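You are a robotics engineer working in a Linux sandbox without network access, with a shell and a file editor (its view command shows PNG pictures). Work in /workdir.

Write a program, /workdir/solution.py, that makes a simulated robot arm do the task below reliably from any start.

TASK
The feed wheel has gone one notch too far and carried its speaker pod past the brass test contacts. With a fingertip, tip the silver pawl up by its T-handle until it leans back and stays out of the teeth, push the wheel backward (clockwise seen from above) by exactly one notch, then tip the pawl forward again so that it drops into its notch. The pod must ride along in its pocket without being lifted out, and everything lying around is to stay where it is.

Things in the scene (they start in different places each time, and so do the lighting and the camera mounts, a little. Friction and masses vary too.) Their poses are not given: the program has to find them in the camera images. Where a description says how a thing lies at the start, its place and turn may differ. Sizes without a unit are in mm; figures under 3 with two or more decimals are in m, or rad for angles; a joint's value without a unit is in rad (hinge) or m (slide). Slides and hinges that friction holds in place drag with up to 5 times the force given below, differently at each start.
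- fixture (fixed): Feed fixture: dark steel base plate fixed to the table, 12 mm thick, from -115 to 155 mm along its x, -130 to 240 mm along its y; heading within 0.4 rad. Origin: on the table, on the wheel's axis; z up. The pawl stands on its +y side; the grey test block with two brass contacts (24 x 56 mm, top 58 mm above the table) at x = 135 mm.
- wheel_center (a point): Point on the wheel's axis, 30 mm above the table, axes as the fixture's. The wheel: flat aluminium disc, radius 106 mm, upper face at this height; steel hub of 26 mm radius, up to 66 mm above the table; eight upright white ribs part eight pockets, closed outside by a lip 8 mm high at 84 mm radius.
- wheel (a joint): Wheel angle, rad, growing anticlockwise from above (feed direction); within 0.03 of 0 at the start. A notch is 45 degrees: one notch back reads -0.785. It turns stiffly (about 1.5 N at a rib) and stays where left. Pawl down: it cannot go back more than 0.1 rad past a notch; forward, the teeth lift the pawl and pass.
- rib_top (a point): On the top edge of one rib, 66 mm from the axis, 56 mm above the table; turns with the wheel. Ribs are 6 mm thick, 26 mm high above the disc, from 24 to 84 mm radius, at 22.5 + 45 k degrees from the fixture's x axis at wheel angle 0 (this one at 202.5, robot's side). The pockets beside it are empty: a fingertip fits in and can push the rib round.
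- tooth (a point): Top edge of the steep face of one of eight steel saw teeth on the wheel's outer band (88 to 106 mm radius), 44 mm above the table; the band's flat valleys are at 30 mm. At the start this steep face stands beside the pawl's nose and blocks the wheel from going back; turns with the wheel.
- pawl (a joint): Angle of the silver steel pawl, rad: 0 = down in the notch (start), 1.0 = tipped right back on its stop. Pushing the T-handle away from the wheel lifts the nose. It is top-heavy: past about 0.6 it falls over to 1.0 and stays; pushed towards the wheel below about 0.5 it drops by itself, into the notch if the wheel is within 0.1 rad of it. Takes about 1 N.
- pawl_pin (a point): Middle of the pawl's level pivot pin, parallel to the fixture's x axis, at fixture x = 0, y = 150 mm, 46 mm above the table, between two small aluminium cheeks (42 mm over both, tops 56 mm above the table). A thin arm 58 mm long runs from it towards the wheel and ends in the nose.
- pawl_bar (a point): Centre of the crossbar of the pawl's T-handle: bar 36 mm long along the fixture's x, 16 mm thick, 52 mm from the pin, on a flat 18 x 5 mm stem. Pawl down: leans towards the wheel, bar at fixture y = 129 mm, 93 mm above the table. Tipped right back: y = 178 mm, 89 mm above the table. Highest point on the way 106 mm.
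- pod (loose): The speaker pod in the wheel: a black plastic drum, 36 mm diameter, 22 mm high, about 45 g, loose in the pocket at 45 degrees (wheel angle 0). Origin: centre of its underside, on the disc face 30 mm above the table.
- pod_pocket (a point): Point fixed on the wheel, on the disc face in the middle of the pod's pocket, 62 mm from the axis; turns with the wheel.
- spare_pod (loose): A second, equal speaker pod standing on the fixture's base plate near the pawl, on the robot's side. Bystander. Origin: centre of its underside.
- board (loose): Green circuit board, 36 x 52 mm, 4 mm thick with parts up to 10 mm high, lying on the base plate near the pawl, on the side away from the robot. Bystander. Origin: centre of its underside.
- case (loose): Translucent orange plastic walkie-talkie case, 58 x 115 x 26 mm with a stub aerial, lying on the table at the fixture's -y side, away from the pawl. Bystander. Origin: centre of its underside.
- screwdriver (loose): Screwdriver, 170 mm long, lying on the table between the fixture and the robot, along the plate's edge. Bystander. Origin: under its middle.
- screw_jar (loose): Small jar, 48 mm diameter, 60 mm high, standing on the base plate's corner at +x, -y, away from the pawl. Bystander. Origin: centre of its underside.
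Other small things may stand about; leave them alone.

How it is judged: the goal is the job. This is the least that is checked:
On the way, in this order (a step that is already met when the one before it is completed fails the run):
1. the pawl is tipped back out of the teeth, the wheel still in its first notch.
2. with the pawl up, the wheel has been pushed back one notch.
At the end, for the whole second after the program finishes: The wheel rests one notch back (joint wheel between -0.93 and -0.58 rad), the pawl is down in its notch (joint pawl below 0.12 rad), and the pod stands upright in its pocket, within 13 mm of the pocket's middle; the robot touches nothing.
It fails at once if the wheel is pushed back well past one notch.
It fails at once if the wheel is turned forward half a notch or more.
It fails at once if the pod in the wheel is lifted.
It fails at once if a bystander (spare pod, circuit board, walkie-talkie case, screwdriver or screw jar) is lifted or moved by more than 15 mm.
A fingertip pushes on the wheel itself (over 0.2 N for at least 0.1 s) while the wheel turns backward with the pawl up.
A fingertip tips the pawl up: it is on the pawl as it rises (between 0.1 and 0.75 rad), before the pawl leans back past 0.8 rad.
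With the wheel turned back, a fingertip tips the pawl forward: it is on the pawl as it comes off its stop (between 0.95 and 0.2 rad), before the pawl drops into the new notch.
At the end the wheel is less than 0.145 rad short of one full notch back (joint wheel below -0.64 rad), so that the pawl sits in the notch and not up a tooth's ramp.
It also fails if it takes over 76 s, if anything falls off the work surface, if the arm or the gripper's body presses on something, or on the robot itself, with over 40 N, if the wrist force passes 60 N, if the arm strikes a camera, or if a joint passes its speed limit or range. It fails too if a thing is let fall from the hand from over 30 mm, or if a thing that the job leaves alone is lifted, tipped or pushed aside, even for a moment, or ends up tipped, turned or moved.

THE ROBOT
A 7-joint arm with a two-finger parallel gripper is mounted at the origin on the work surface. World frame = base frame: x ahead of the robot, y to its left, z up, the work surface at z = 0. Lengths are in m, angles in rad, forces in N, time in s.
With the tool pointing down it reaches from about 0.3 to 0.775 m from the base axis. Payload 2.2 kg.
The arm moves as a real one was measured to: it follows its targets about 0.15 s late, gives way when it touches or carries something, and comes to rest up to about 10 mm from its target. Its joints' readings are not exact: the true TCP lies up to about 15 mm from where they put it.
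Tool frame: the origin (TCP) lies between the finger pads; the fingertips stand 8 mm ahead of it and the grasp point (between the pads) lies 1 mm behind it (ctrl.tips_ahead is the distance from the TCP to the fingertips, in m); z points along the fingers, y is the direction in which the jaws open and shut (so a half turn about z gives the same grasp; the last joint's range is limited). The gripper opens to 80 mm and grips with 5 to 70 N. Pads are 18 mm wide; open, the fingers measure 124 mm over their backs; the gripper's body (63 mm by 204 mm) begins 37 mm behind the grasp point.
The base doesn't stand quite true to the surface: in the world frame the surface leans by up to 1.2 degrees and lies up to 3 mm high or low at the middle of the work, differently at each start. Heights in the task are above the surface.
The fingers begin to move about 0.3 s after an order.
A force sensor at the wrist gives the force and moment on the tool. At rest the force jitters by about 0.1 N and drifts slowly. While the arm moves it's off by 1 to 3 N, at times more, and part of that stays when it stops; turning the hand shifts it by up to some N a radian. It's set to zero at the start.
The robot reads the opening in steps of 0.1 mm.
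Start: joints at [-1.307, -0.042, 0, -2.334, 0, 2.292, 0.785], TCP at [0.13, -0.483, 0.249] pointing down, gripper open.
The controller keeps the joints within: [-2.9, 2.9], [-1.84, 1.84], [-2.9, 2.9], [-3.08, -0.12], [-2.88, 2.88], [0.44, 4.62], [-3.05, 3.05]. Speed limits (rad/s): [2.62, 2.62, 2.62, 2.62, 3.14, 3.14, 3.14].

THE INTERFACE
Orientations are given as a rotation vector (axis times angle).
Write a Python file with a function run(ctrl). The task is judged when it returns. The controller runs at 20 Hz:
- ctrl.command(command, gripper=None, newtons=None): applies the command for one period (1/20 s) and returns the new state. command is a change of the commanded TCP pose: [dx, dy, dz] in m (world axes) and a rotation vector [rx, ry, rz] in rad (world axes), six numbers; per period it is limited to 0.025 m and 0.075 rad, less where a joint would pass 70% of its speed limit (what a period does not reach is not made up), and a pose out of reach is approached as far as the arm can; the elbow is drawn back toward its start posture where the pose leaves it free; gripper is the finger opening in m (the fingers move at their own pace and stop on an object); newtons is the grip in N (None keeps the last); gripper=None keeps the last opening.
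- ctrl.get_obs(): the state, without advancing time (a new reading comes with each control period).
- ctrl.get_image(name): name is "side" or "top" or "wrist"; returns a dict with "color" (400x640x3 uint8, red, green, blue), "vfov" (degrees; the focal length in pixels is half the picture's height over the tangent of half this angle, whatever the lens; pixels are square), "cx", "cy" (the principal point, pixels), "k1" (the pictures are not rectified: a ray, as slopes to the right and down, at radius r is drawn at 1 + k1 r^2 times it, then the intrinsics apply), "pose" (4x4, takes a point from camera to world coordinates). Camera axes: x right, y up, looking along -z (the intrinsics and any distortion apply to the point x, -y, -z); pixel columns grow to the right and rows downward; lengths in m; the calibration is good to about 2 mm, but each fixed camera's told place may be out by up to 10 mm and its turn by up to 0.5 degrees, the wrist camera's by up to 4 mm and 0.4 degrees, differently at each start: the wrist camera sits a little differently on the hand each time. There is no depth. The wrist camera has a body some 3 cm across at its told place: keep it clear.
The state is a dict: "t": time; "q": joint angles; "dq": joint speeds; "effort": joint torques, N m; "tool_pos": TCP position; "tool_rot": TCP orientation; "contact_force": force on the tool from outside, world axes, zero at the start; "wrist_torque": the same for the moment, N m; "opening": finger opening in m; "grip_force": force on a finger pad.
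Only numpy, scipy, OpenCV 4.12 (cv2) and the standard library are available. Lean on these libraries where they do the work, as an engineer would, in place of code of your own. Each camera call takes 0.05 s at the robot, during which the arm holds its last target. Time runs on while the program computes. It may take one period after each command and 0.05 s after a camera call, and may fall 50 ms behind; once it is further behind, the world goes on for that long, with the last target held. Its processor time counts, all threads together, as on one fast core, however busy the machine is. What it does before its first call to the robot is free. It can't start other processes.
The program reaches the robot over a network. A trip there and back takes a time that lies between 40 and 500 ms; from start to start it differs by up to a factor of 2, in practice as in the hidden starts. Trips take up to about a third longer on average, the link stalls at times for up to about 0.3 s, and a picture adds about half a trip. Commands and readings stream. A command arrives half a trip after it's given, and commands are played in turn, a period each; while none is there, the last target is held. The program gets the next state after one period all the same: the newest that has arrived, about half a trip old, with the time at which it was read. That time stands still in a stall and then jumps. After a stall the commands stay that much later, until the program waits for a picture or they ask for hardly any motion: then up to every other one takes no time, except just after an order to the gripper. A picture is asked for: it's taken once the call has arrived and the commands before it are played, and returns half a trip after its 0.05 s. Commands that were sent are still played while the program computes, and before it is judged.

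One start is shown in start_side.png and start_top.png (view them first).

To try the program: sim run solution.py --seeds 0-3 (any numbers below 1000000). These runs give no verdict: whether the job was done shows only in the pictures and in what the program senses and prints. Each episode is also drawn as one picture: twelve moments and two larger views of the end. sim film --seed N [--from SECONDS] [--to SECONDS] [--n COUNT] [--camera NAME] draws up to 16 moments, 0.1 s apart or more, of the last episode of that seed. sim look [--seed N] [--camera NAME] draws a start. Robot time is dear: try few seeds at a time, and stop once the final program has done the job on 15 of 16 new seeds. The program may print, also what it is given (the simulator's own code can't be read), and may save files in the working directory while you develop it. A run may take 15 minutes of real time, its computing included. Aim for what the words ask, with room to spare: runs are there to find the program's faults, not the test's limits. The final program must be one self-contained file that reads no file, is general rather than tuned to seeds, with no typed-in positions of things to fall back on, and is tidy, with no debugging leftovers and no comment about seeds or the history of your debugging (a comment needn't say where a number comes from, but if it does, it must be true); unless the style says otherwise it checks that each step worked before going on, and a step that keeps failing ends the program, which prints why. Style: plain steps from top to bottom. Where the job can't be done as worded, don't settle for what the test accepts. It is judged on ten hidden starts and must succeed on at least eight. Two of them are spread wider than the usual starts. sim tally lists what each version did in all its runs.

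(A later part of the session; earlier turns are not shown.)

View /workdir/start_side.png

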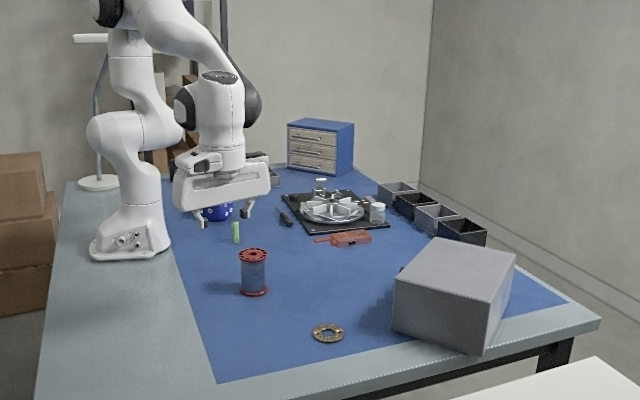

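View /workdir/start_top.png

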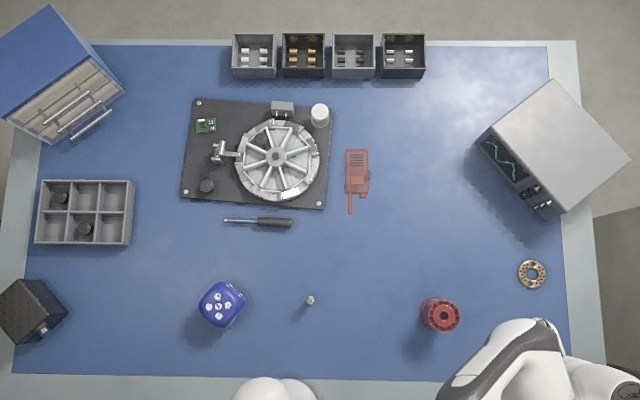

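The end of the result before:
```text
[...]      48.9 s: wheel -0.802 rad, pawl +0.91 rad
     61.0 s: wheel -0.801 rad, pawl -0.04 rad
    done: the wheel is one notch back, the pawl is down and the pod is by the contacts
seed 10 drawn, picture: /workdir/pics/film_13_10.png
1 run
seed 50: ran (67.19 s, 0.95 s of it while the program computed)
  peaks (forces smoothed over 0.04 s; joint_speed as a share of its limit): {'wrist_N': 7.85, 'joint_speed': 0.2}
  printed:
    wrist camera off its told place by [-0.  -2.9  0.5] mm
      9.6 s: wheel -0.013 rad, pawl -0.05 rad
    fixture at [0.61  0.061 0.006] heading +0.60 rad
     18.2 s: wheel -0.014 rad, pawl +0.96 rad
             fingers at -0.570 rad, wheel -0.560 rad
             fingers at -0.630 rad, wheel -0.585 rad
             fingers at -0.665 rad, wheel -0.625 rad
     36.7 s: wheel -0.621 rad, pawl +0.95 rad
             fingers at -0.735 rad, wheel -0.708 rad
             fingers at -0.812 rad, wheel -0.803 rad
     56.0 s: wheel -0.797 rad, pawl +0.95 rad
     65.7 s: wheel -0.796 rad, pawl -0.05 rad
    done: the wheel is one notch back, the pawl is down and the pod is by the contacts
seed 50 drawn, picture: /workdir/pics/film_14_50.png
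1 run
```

```bash
cd /workdir; sim run solution.py --seeds 100-107
```

```text
seed 100: ran (46.41 s, 0.69 s of it while the program computed)
  peaks (forces smoothed over 0.04 s; joint_speed as a share of its limit): {'wrist_N': 8.35, 'joint_speed': 0.21}
  printed:
    wrist camera off its told place by [ 2.4 -0.4  1. ] mm
      8.0 s: wheel +0.030 rad, pawl -0.03 rad
    fixture at [0.528 0.011 0.005] heading -0.68 rad
     16.6 s: wheel +0.029 rad, pawl +0.91 rad
             fingers at -0.735 rad, wheel -0.726 rad
             fingers at -0.795 rad, wheel -0.790 rad
     34.2 s: wheel -0.787 rad, pawl +0.90 rad
     44.9 s: wheel -0.788 rad, pawl -0.03 rad
    done: the wheel is one notch back, the pawl is down and the pod is by the contacts
seed 101: ran (51.51 s, 0.85 s of it while the program computed)
  peaks (forces smoothed over 0.04 s; joint_speed as a share of its limit): {'wrist_N': 8.33, 'joint_speed': 0.22}
  printed:
    wrist camera off its told place by [ 1.5 -1.2  1.4] mm
      9.9 s: wheel -0.011 rad, pawl -0.04 rad
    fixture at [ 0.592 -0.075  0.007] heading +0.44 rad
     18.6 s: wheel -0.013 rad, pawl +0.97 rad
             fingers at -0.735 rad, wheel -0.710 rad
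             fingers at -0.811 rad, wheel -0.753 rad
             fingers at -0.844 rad, wheel -0.797 rad
     37.9 s: wheel -0.796 rad, pawl +0.97 rad
     50.0 s: wheel -0.795 rad, pawl -0.05 rad
    done: the wheel is one notch back, the pawl is down and the pod is by the contacts
seed 102: ran (43.36 s, 0.71 s of it while the program computed)
  peaks (forces smoothed over 0.04 s; joint_speed as a share of its limit): {'wrist_N': 8.6, 'joint_speed': 0.23}
  printed:
    wrist camera off its told place by [-1.2 -0.3 -3.3] mm
      7.9 s: wheel +0.010 rad, pawl -0.05 rad
    fixture at [0.499 0.039 0.004] heading -0.20 rad
     16.7 s: wheel +0.010 rad, pawl +0.93 rad
             fingers at -0.735 rad, wheel -0.715 rad
             fingers at -0.806 rad, wheel -0.799 rad
     32.9 s: wheel -0.800 rad, pawl +0.94 rad
     41.9 s: wheel -0.799 rad, pawl -0.05 rad
    done: the wheel is one notch back, the pawl is down and the pod is by the contacts
seed 103: ran (43.35 s, 0.76 s of it while the program computed)
  peaks (forces smoothed over 0.04 s; joint_speed as a share of its limit): {'wrist_N': 4.59, 'joint_speed': 0.24}
  printed:
    wrist camera off its told place by [ 1.8 -2.6  0.2] mm
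      9.0 s: wheel +0.021 rad, pawl -0.03 rad
    fixture at [ 0.499 -0.115  0.004] heading +0.36 rad
     17.1 s: wheel +0.021 rad, pawl +0.96 rad
             fingers at -0.735 rad, wheel -0.700 rad
             fingers at -0.820 rad, wheel -0.780 rad
     33.5 s: wheel -0.778 rad, pawl +0.97 rad
     41.9 s: wheel -0.778 rad, pawl -0.03 rad
    done: the wheel is one notch back, the pawl is down and the pod is by the contacts
seed 104: ran (47.72 s, 0.55 s of it while the program computed)
  peaks (forces smoothed over 0.04 s; joint_speed as a share of its limit): {'wrist_N': 8.91, 'joint_speed': 0.21}
  printed:
    wrist camera off its told place by [1.8 0.3 1.3] mm
      8.5 s: wheel -0.006 rad, pawl -0.06 rad
    fixture at [ 0.561 -0.069  0.005] heading -0.20 rad
     17.6 s: wheel -0.006 rad, pawl +0.97 rad
             fingers at -0.735 rad, wheel -0.738 rad
             fingers at -0.783 rad, wheel -0.786 rad
     36.6 s: wheel -0.782 rad, pawl +0.91 rad
     46.2 s: wheel -0.782 rad, pawl -0.05 rad
    done: the wheel is one notch back, the pawl is down and the pod is by the contacts
seed 105: ran (46.82 s, 0.75 s of it while the program computed)
  peaks (forces smoothed over 0.04 s; joint_speed as a share of its limit): {'wrist_N': 8.61, 'joint_speed': 0.21}
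  printed:
    wrist camera off its told place by [-1.  -4.2  0.9] mm
      8.6 s: wheel -0.008 rad, pawl -0.10 rad
    fixture at [0.606 0.043 0.009] heading +0.12 rad
     18.2 s: wheel -0.009 rad, pawl +0.89 rad
             fingers at -0.735 rad, wheel -0.713 rad
             fingers at -0.808 rad, wheel -0.806 rad
     36.0 s: wheel -0.799 rad, pawl +0.88 rad
     45.3 s: wheel -0.798 rad, pawl -0.09 rad
    done: the wheel is one notch back, the pawl is down and the pod is by the contacts
seed 106: ran (44.28 s, 0.89 s of it while the program computed)
  peaks (forces smoothed over 0.04 s; joint_speed as a share of its limit): {'wrist_N': 2.95, 'joint_speed': 0.24}
  printed:
    wrist camera off its told place by [-0.3 -1.6  1.7] mm
      8.9 s: wheel +0.028 rad, pawl -0.01 rad
    fixture at [ 0.523 -0.182  0.004] heading +0.28 rad
     17.2 s: wheel +0.028 rad, pawl +0.97 rad
             fingers at -0.735 rad, wheel -0.703 rad
             fingers at -0.818 rad, wheel -0.786 rad
     33.8 s: wheel -0.791 rad, pawl +0.97 rad
     42.8 s: wheel -0.791 rad, pawl -0.02 rad
    done: the wheel is one notch back, the pawl is down and the pod is by the contacts
seed 107: ran (51.98 s, 0.78 s of it while the program computed)
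  peaks (forces smoothed over 0.04 s; joint_speed as a share of its limit): {'wrist_N': 5.09, 'joint_speed': 0.24}
  printed:
    wrist camera off its told place by [ 0.4 -2.1 -1.2] mm
      9.3 s: wheel -0.001 rad, pawl -0.03 rad
    fixture at [ 0.468 -0.095  0.006] heading +0.20 rad
     18.2 s: wheel -0.001 rad, pawl +0.97 rad
             fingers at -0.735 rad, wheel -0.703 rad
             fingers at -0.818 rad, wheel -0.780 rad
     38.6 s: wheel -0.782 rad, pawl +0.97 rad
     50.5 s: wheel -0.780 rad, pawl -0.04 rad
    done: the wheel is one notch back, the pawl is down and the pod is by the contacts
seed 100 drawn, picture: /workdir/pics/film_22_100.png
seed 101 drawn, picture: /workdir/pics/film_22_101.png
seed 102 drawn, picture: /workdir/pics/film_22_102.png
seed 103 drawn, picture: /workdir/pics/film_22_103.png
seed 104 drawn, picture: /workdir/pics/film_22_104.png
seed 105 drawn, picture: /workdir/pics/film_22_105.png
seed 106 drawn, picture: /workdir/pics/film_22_106.png
seed 107 drawn, picture: /workdir/pics/film_22_107.png
8 run
```

```bash
cd /workdir; sim run solution.py --seeds 108-115 | grep -v 'fingers at\|drawn\|camera off'; python3 -c "
import cv2,glob,numpy as np
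I=[]
for s in range(100,116):
    m=cv2.imread(glob.glob('pics/film_*_%d.png'%s)[0])[675:,:600]; m=cv2.resize(m,None,fx=.8,fy=.8,interpolation=cv2.INTER_AREA); cv2.putText(m,str(s),(5,40),0,.8,(0,255,255),2); I.append(m)
cv2.imwrite('d/m.png',np.vstack([np.hstack(I[i:i+4]) for i in range(0,16,4)]))"; sim film --seed 101 --from 10 --to 48 --n 16 --camera wrist
```

View /workdir/d/m.png

```text
seed 108: ran (43.59 s, 0.73 s of it while the program computed)
  peaks (forces smoothed over 0.04 s; joint_speed as a share of its limit): {'wrist_N': 7.89, 'joint_speed': 0.2}
  printed:
      7.6 s: wheel -0.019 rad, pawl -0.06 rad
    fixture at [ 0.552 -0.114  0.009] heading -0.52 rad
     16.4 s: wheel -0.018 rad, pawl +0.90 rad
     33.0 s: wheel -0.768 rad, pawl +0.89 rad
     42.1 s: wheel -0.768 rad, pawl -0.05 rad
    done: the wheel is one notch back, the pawl is down and the pod is by the contacts
seed 109: ran (47.22 s, 0.57 s of it while the program computed)
  peaks (forces smoothed over 0.04 s; joint_speed as a share of its limit): {'wrist_N': 6.85, 'joint_speed': 0.2}
  printed:
      8.5 s: wheel +0.007 rad, pawl -0.06 rad
    fixture at [ 0.57  -0.013  0.008] heading -0.36 rad
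     17.7 s: wheel +0.008 rad, pawl +0.97 rad
     35.9 s: wheel -0.771 rad, pawl +0.97 rad
     45.7 s: wheel -0.772 rad, pawl -0.06 rad
    done: the wheel is one notch back, the pawl is down and the pod is by the contacts
seed 110: ran (51.48 s, 0.62 s of it while the program computed)
  peaks (forces smoothed over 0.04 s; joint_speed as a share of its limit): {'wrist_N': 6.43, 'joint_speed': 0.22}
  printed:
      9.5 s: wheel -0.014 rad, pawl -0.05 rad
    fixture at [ 0.559 -0.035  0.007] heading +0.36 rad
     18.4 s: wheel -0.016 rad, pawl +0.98 rad
     38.2 s: wheel -0.763 rad, pawl +0.98 rad
     50.0 s: wheel -0.762 rad, pawl -0.04 rad
    done: the wheel is one notch back, the pawl is down and the pod is by the contacts
seed 111: ran (49.0 s, 0.88 s of it while the program computed)
  peaks (forces smoothed over 0.04 s; joint_speed as a share of its limit): {'wrist_N': 8.92, 'joint_speed': 0.23}
  printed:
      8.3 s: wheel +0.019 rad, pawl -0.06 rad
    fixture at [ 0.463 -0.21   0.009] heading -0.20 rad
     16.9 s: wheel +0.019 rad, pawl +0.97 rad
     38.5 s: wheel -0.766 rad, pawl +0.97 rad
     47.5 s: wheel -0.766 rad, pawl -0.05 rad
    done: the wheel is one notch back, the pawl is down and the pod is by the contacts
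seed 112: ran (43.63 s, 0.7 s of it while the program computed)
  peaks (forces smoothed over 0.04 s; joint_speed as a share of its limit): {'wrist_N': 4.55, 'joint_speed': 0.19}
  printed:
      8.2 s: wheel -0.026 rad, pawl -0.02 rad
    fixture at [ 0.642 -0.023  0.007] heading -0.12 rad
     17.1 s: wheel -0.027 rad, pawl +0.90 rad
     32.8 s: wheel -0.782 rad, pawl +0.90 rad
     42.2 s: wheel -0.782 rad, pawl -0.01 rad
    done: the wheel is one notch back, the pawl is down and the pod is by the contacts
seed 113: ran (45.63 s, 0.86 s of it while the program computed)
  peaks (forces smoothed over 0.04 s; joint_speed as a share of its limit): {'wrist_N': 6.44, 'joint_speed': 0.21}
  printed:
      9.1 s: wheel -0.006 rad, pawl -0.02 rad
    fixture at [ 0.575 -0.148  0.009] heading +0.44 rad
     17.9 s: wheel -0.005 rad, pawl +0.96 rad
     34.6 s: wheel -0.786 rad, pawl +0.96 rad
     44.2 s: wheel -0.786 rad, pawl -0.03 rad
    done: the wheel is one notch back, the pawl is down and the pod is by the contacts
seed 114: ran (43.68 s, 0.83 s of it while the program computed)
  peaks (forces smoothed over 0.04 s; joint_speed as a share of its limit): {'wrist_N': 5.39, 'joint_speed': 0.22}
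  printed:
      8.8 s: wheel +0.003 rad, pawl -0.04 rad
    fixture at [ 0.574 -0.237  0.009] heading +0.20 rad
     17.1 s: wheel +0.004 rad, pawl +0.98 rad
     33.6 s: wheel -0.782 rad, pawl +0.97 rad
     42.2 s: wheel -0.783 rad, pawl -0.04 rad
    done: the wheel is one notch back, the pawl is down and the pod is by the contacts
seed 115: ran (45.53 s, 0.78 s of it while the program computed)
  peaks (forces smoothed over 0.04 s; joint_speed as a share of its limit): {'wrist_N': 7.59, 'joint_speed': 0.22}
  printed:
      8.9 s: wheel -0.031 rad, pawl -0.10 rad
    fixture at [0.497 0.016 0.005] heading +0.20 rad
     17.9 s: wheel -0.031 rad, pawl +0.89 rad
     35.0 s: wheel -0.797 rad, pawl +0.89 rad
     44.1 s: wheel -0.797 rad, pawl -0.07 rad
    done: the wheel is one notch back, the pawl is down and the pod is by the contacts
8 run
picture: /workdir/pics/part_0_101.png
```

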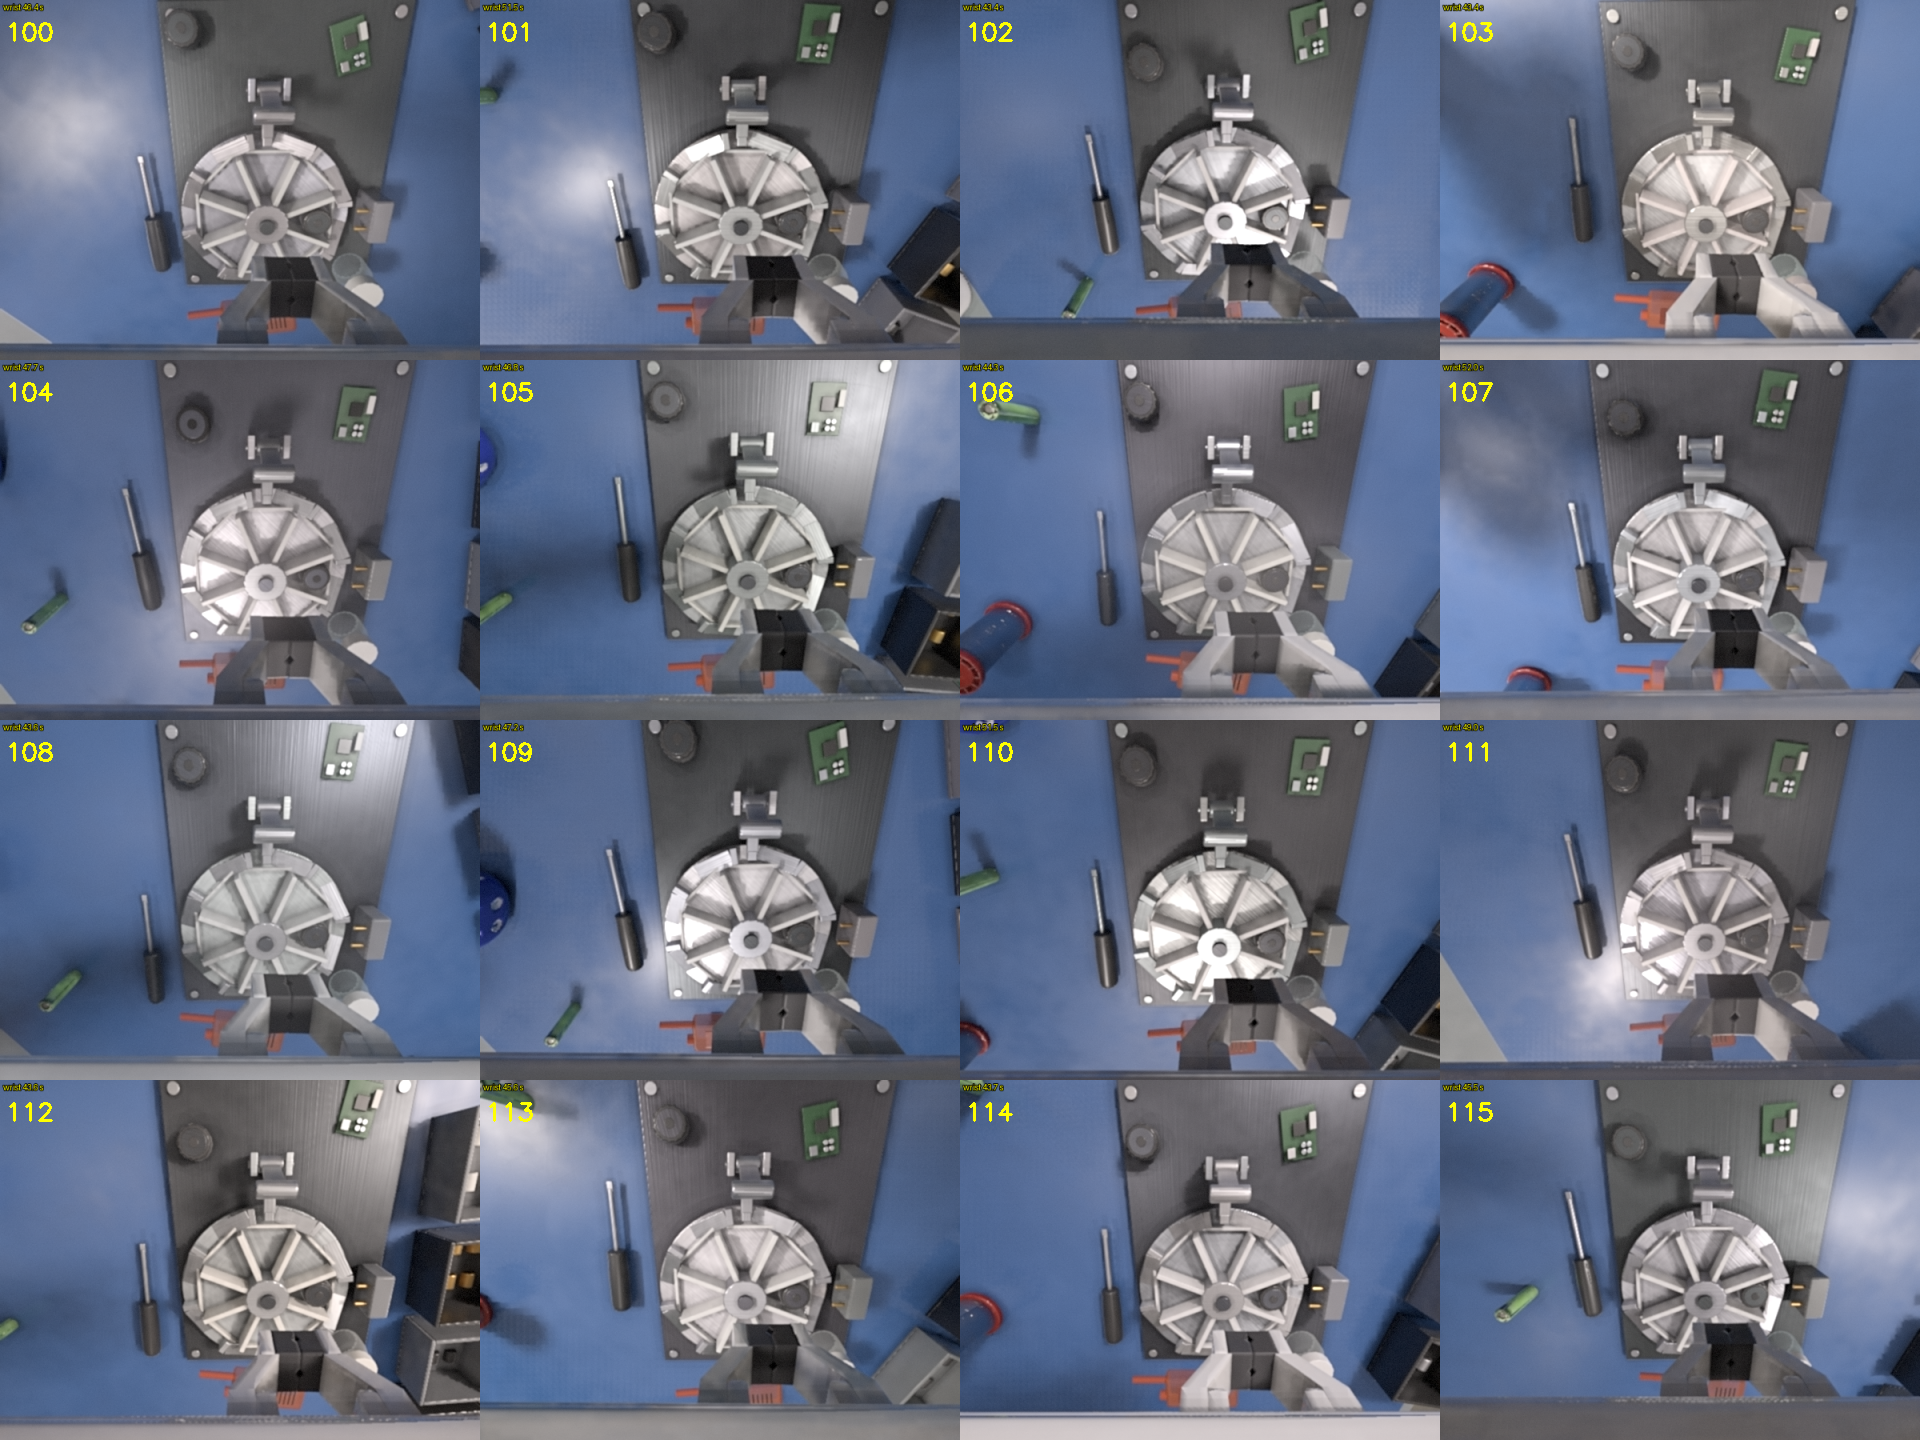

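```bash
cd /workdir; sim film --seed 101 --from 13.5 --to 16.5 --n 8 --camera wrist; cp $(ls -t pics/part* | head -1) d/a.png; sim film --seed 101 --from 44 --to 47.5 --n 8 --camera wrist; cp $(ls -t pics/part* | head -1) d/b.png; sim film --seed 111 --from 0 --to 48 --n 8 --camera side; cp $(ls -t pics/part* | head -1) d/c.png; python3 -c "
import cv2,numpy as np
I=[cv2.imread('d/%s.png'%k) for k in 'abc']; cv2.imwrite('d/m.png',np.vstack(I))"; sim tally solution.py | tail -8
```

View /workdir/d/m.png

```text
picture: /workdir/pics/part_1_101.png
picture: /workdir/pics/part_2_101.png
picture: /workdir/pics/part_3_111.png
version 2, probe.py: 2 runs, on seeds 0-1; peak wrist force 2 N, highest fall 0 mm, largest shift of a thing to be left alone 0 mm
version 3, dev.py: 1 runs, on seeds 0; peak wrist force 6 N, highest fall 0 mm, largest shift of a thing to be left alone 0 mm
version 4, probe.py: 1 runs, on seeds 2; peak wrist force 1 N, highest fall 0 mm, largest shift of a thing to be left alone 0 mm
version 5, dev.py: 2 runs, on seeds 0,7; peak wrist force 8 N, highest fall 0 mm, largest shift of a thing to be left alone 0 mm
version 6, dev.py: 4 runs, on seeds 12,21-22,41; peak wrist force 8 N, highest fall 0 mm, largest shift of a thing to be left alone 0 mm
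version 7, miss_a.py: 1 runs, on seeds 10; peak wrist force 10 N, highest fall 0 mm, largest shift of a thing to be left alone 0 mm
version 8, miss_b.py: 1 runs, on seeds 50; peak wrist force 8 N, highest fall 0 mm, largest shift of a thing to be left alone 0 mm
version 9, solution.py as it stands: 16 runs, on seeds 100-115; peak wrist force 9 N, highest fall 0 mm, largest shift of a thing to be left alone 0 mm
```

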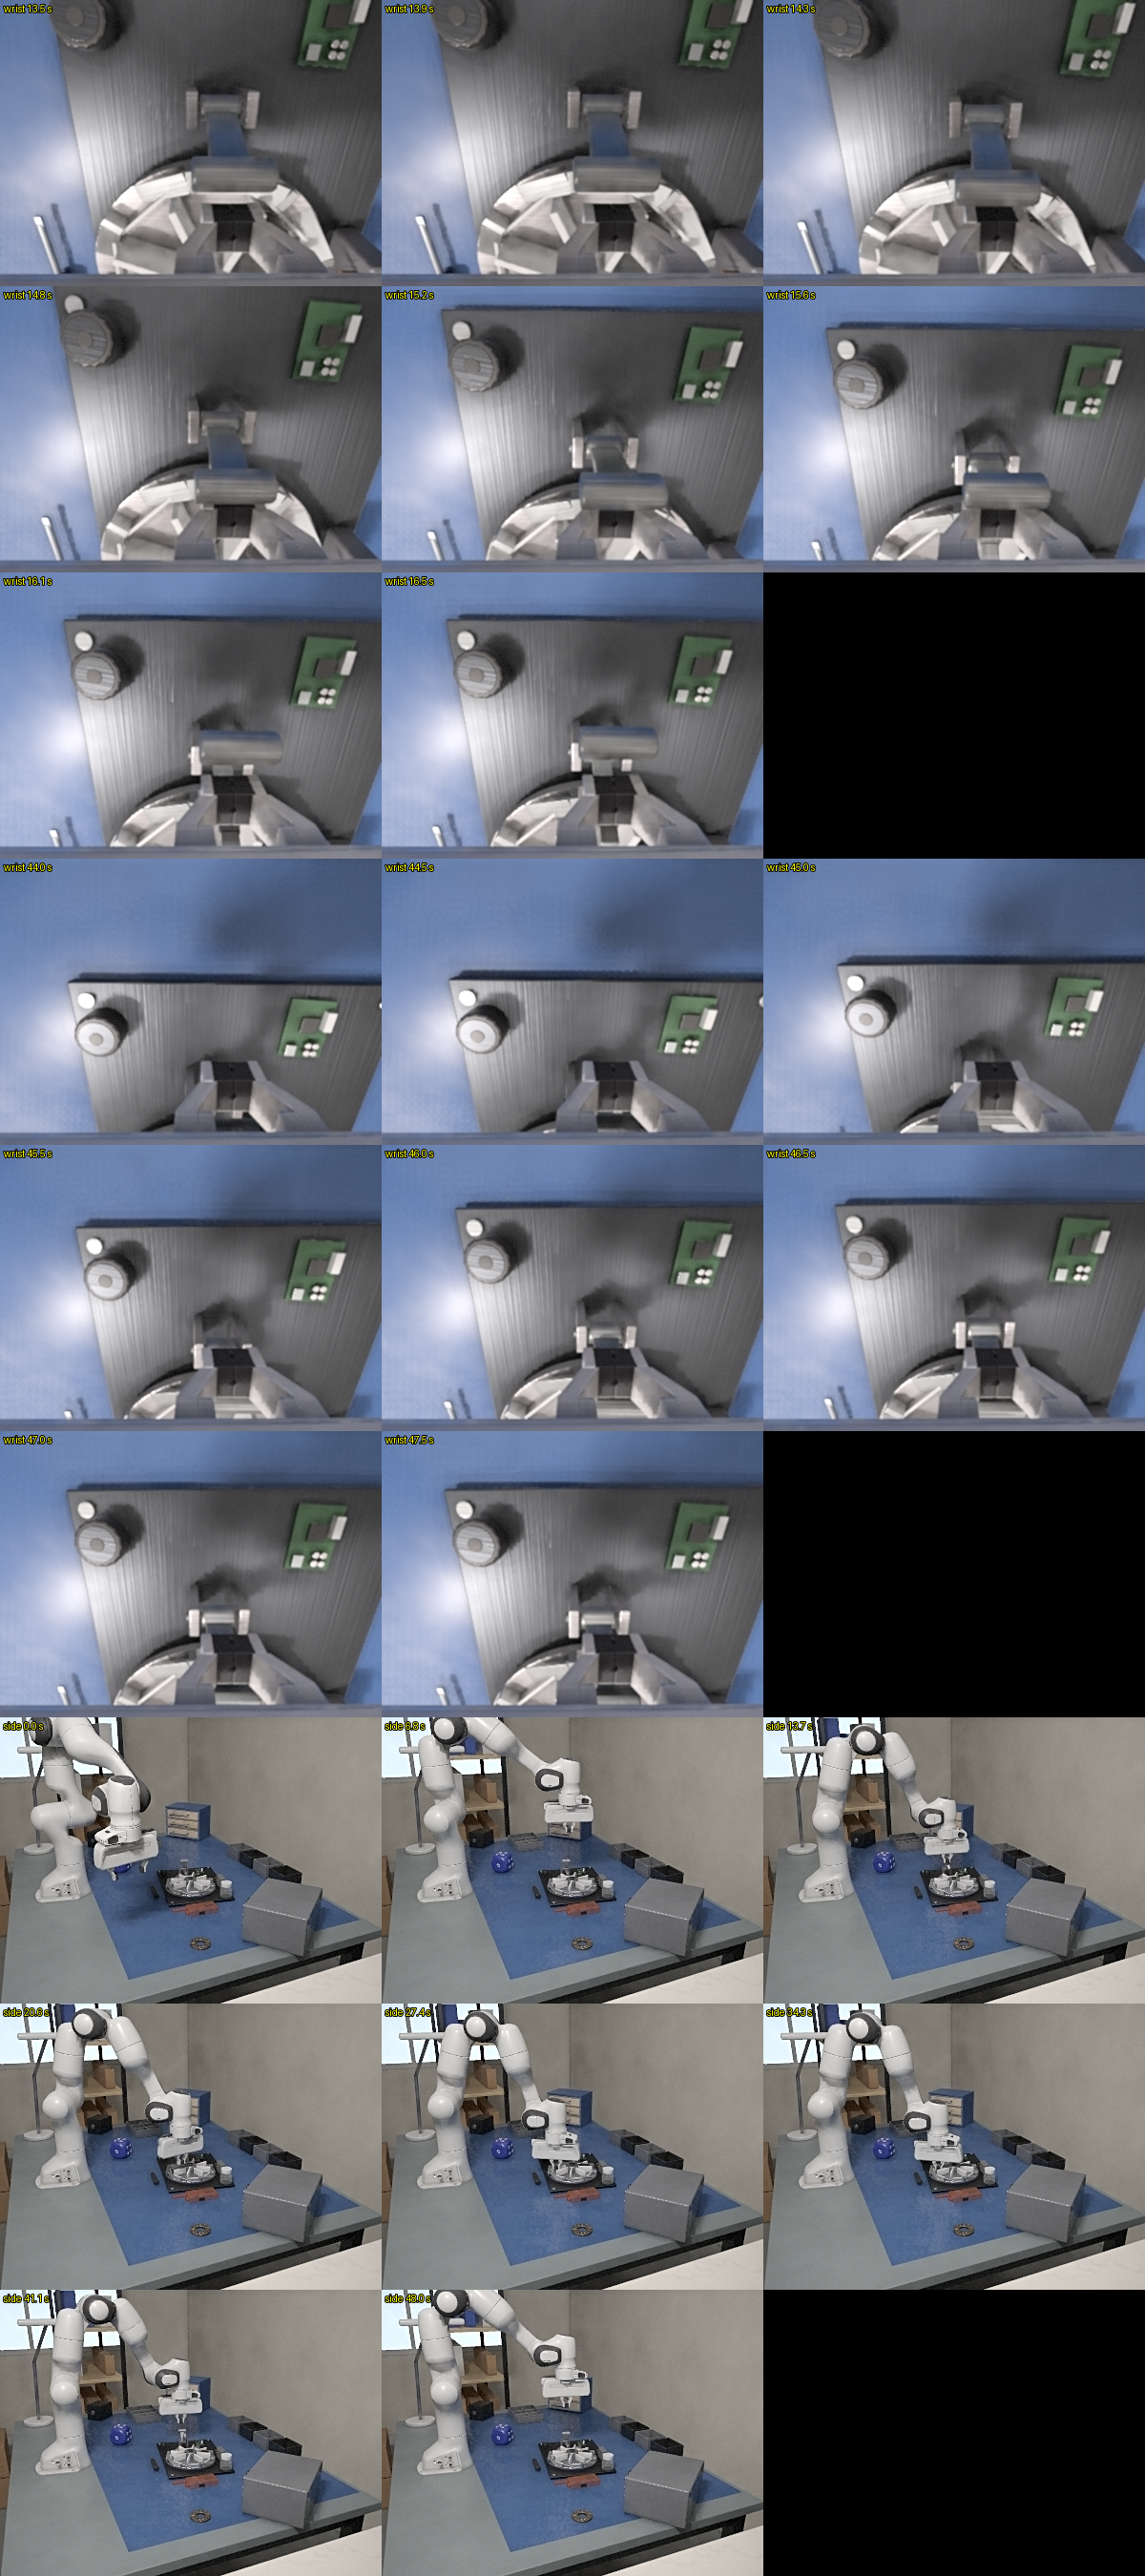

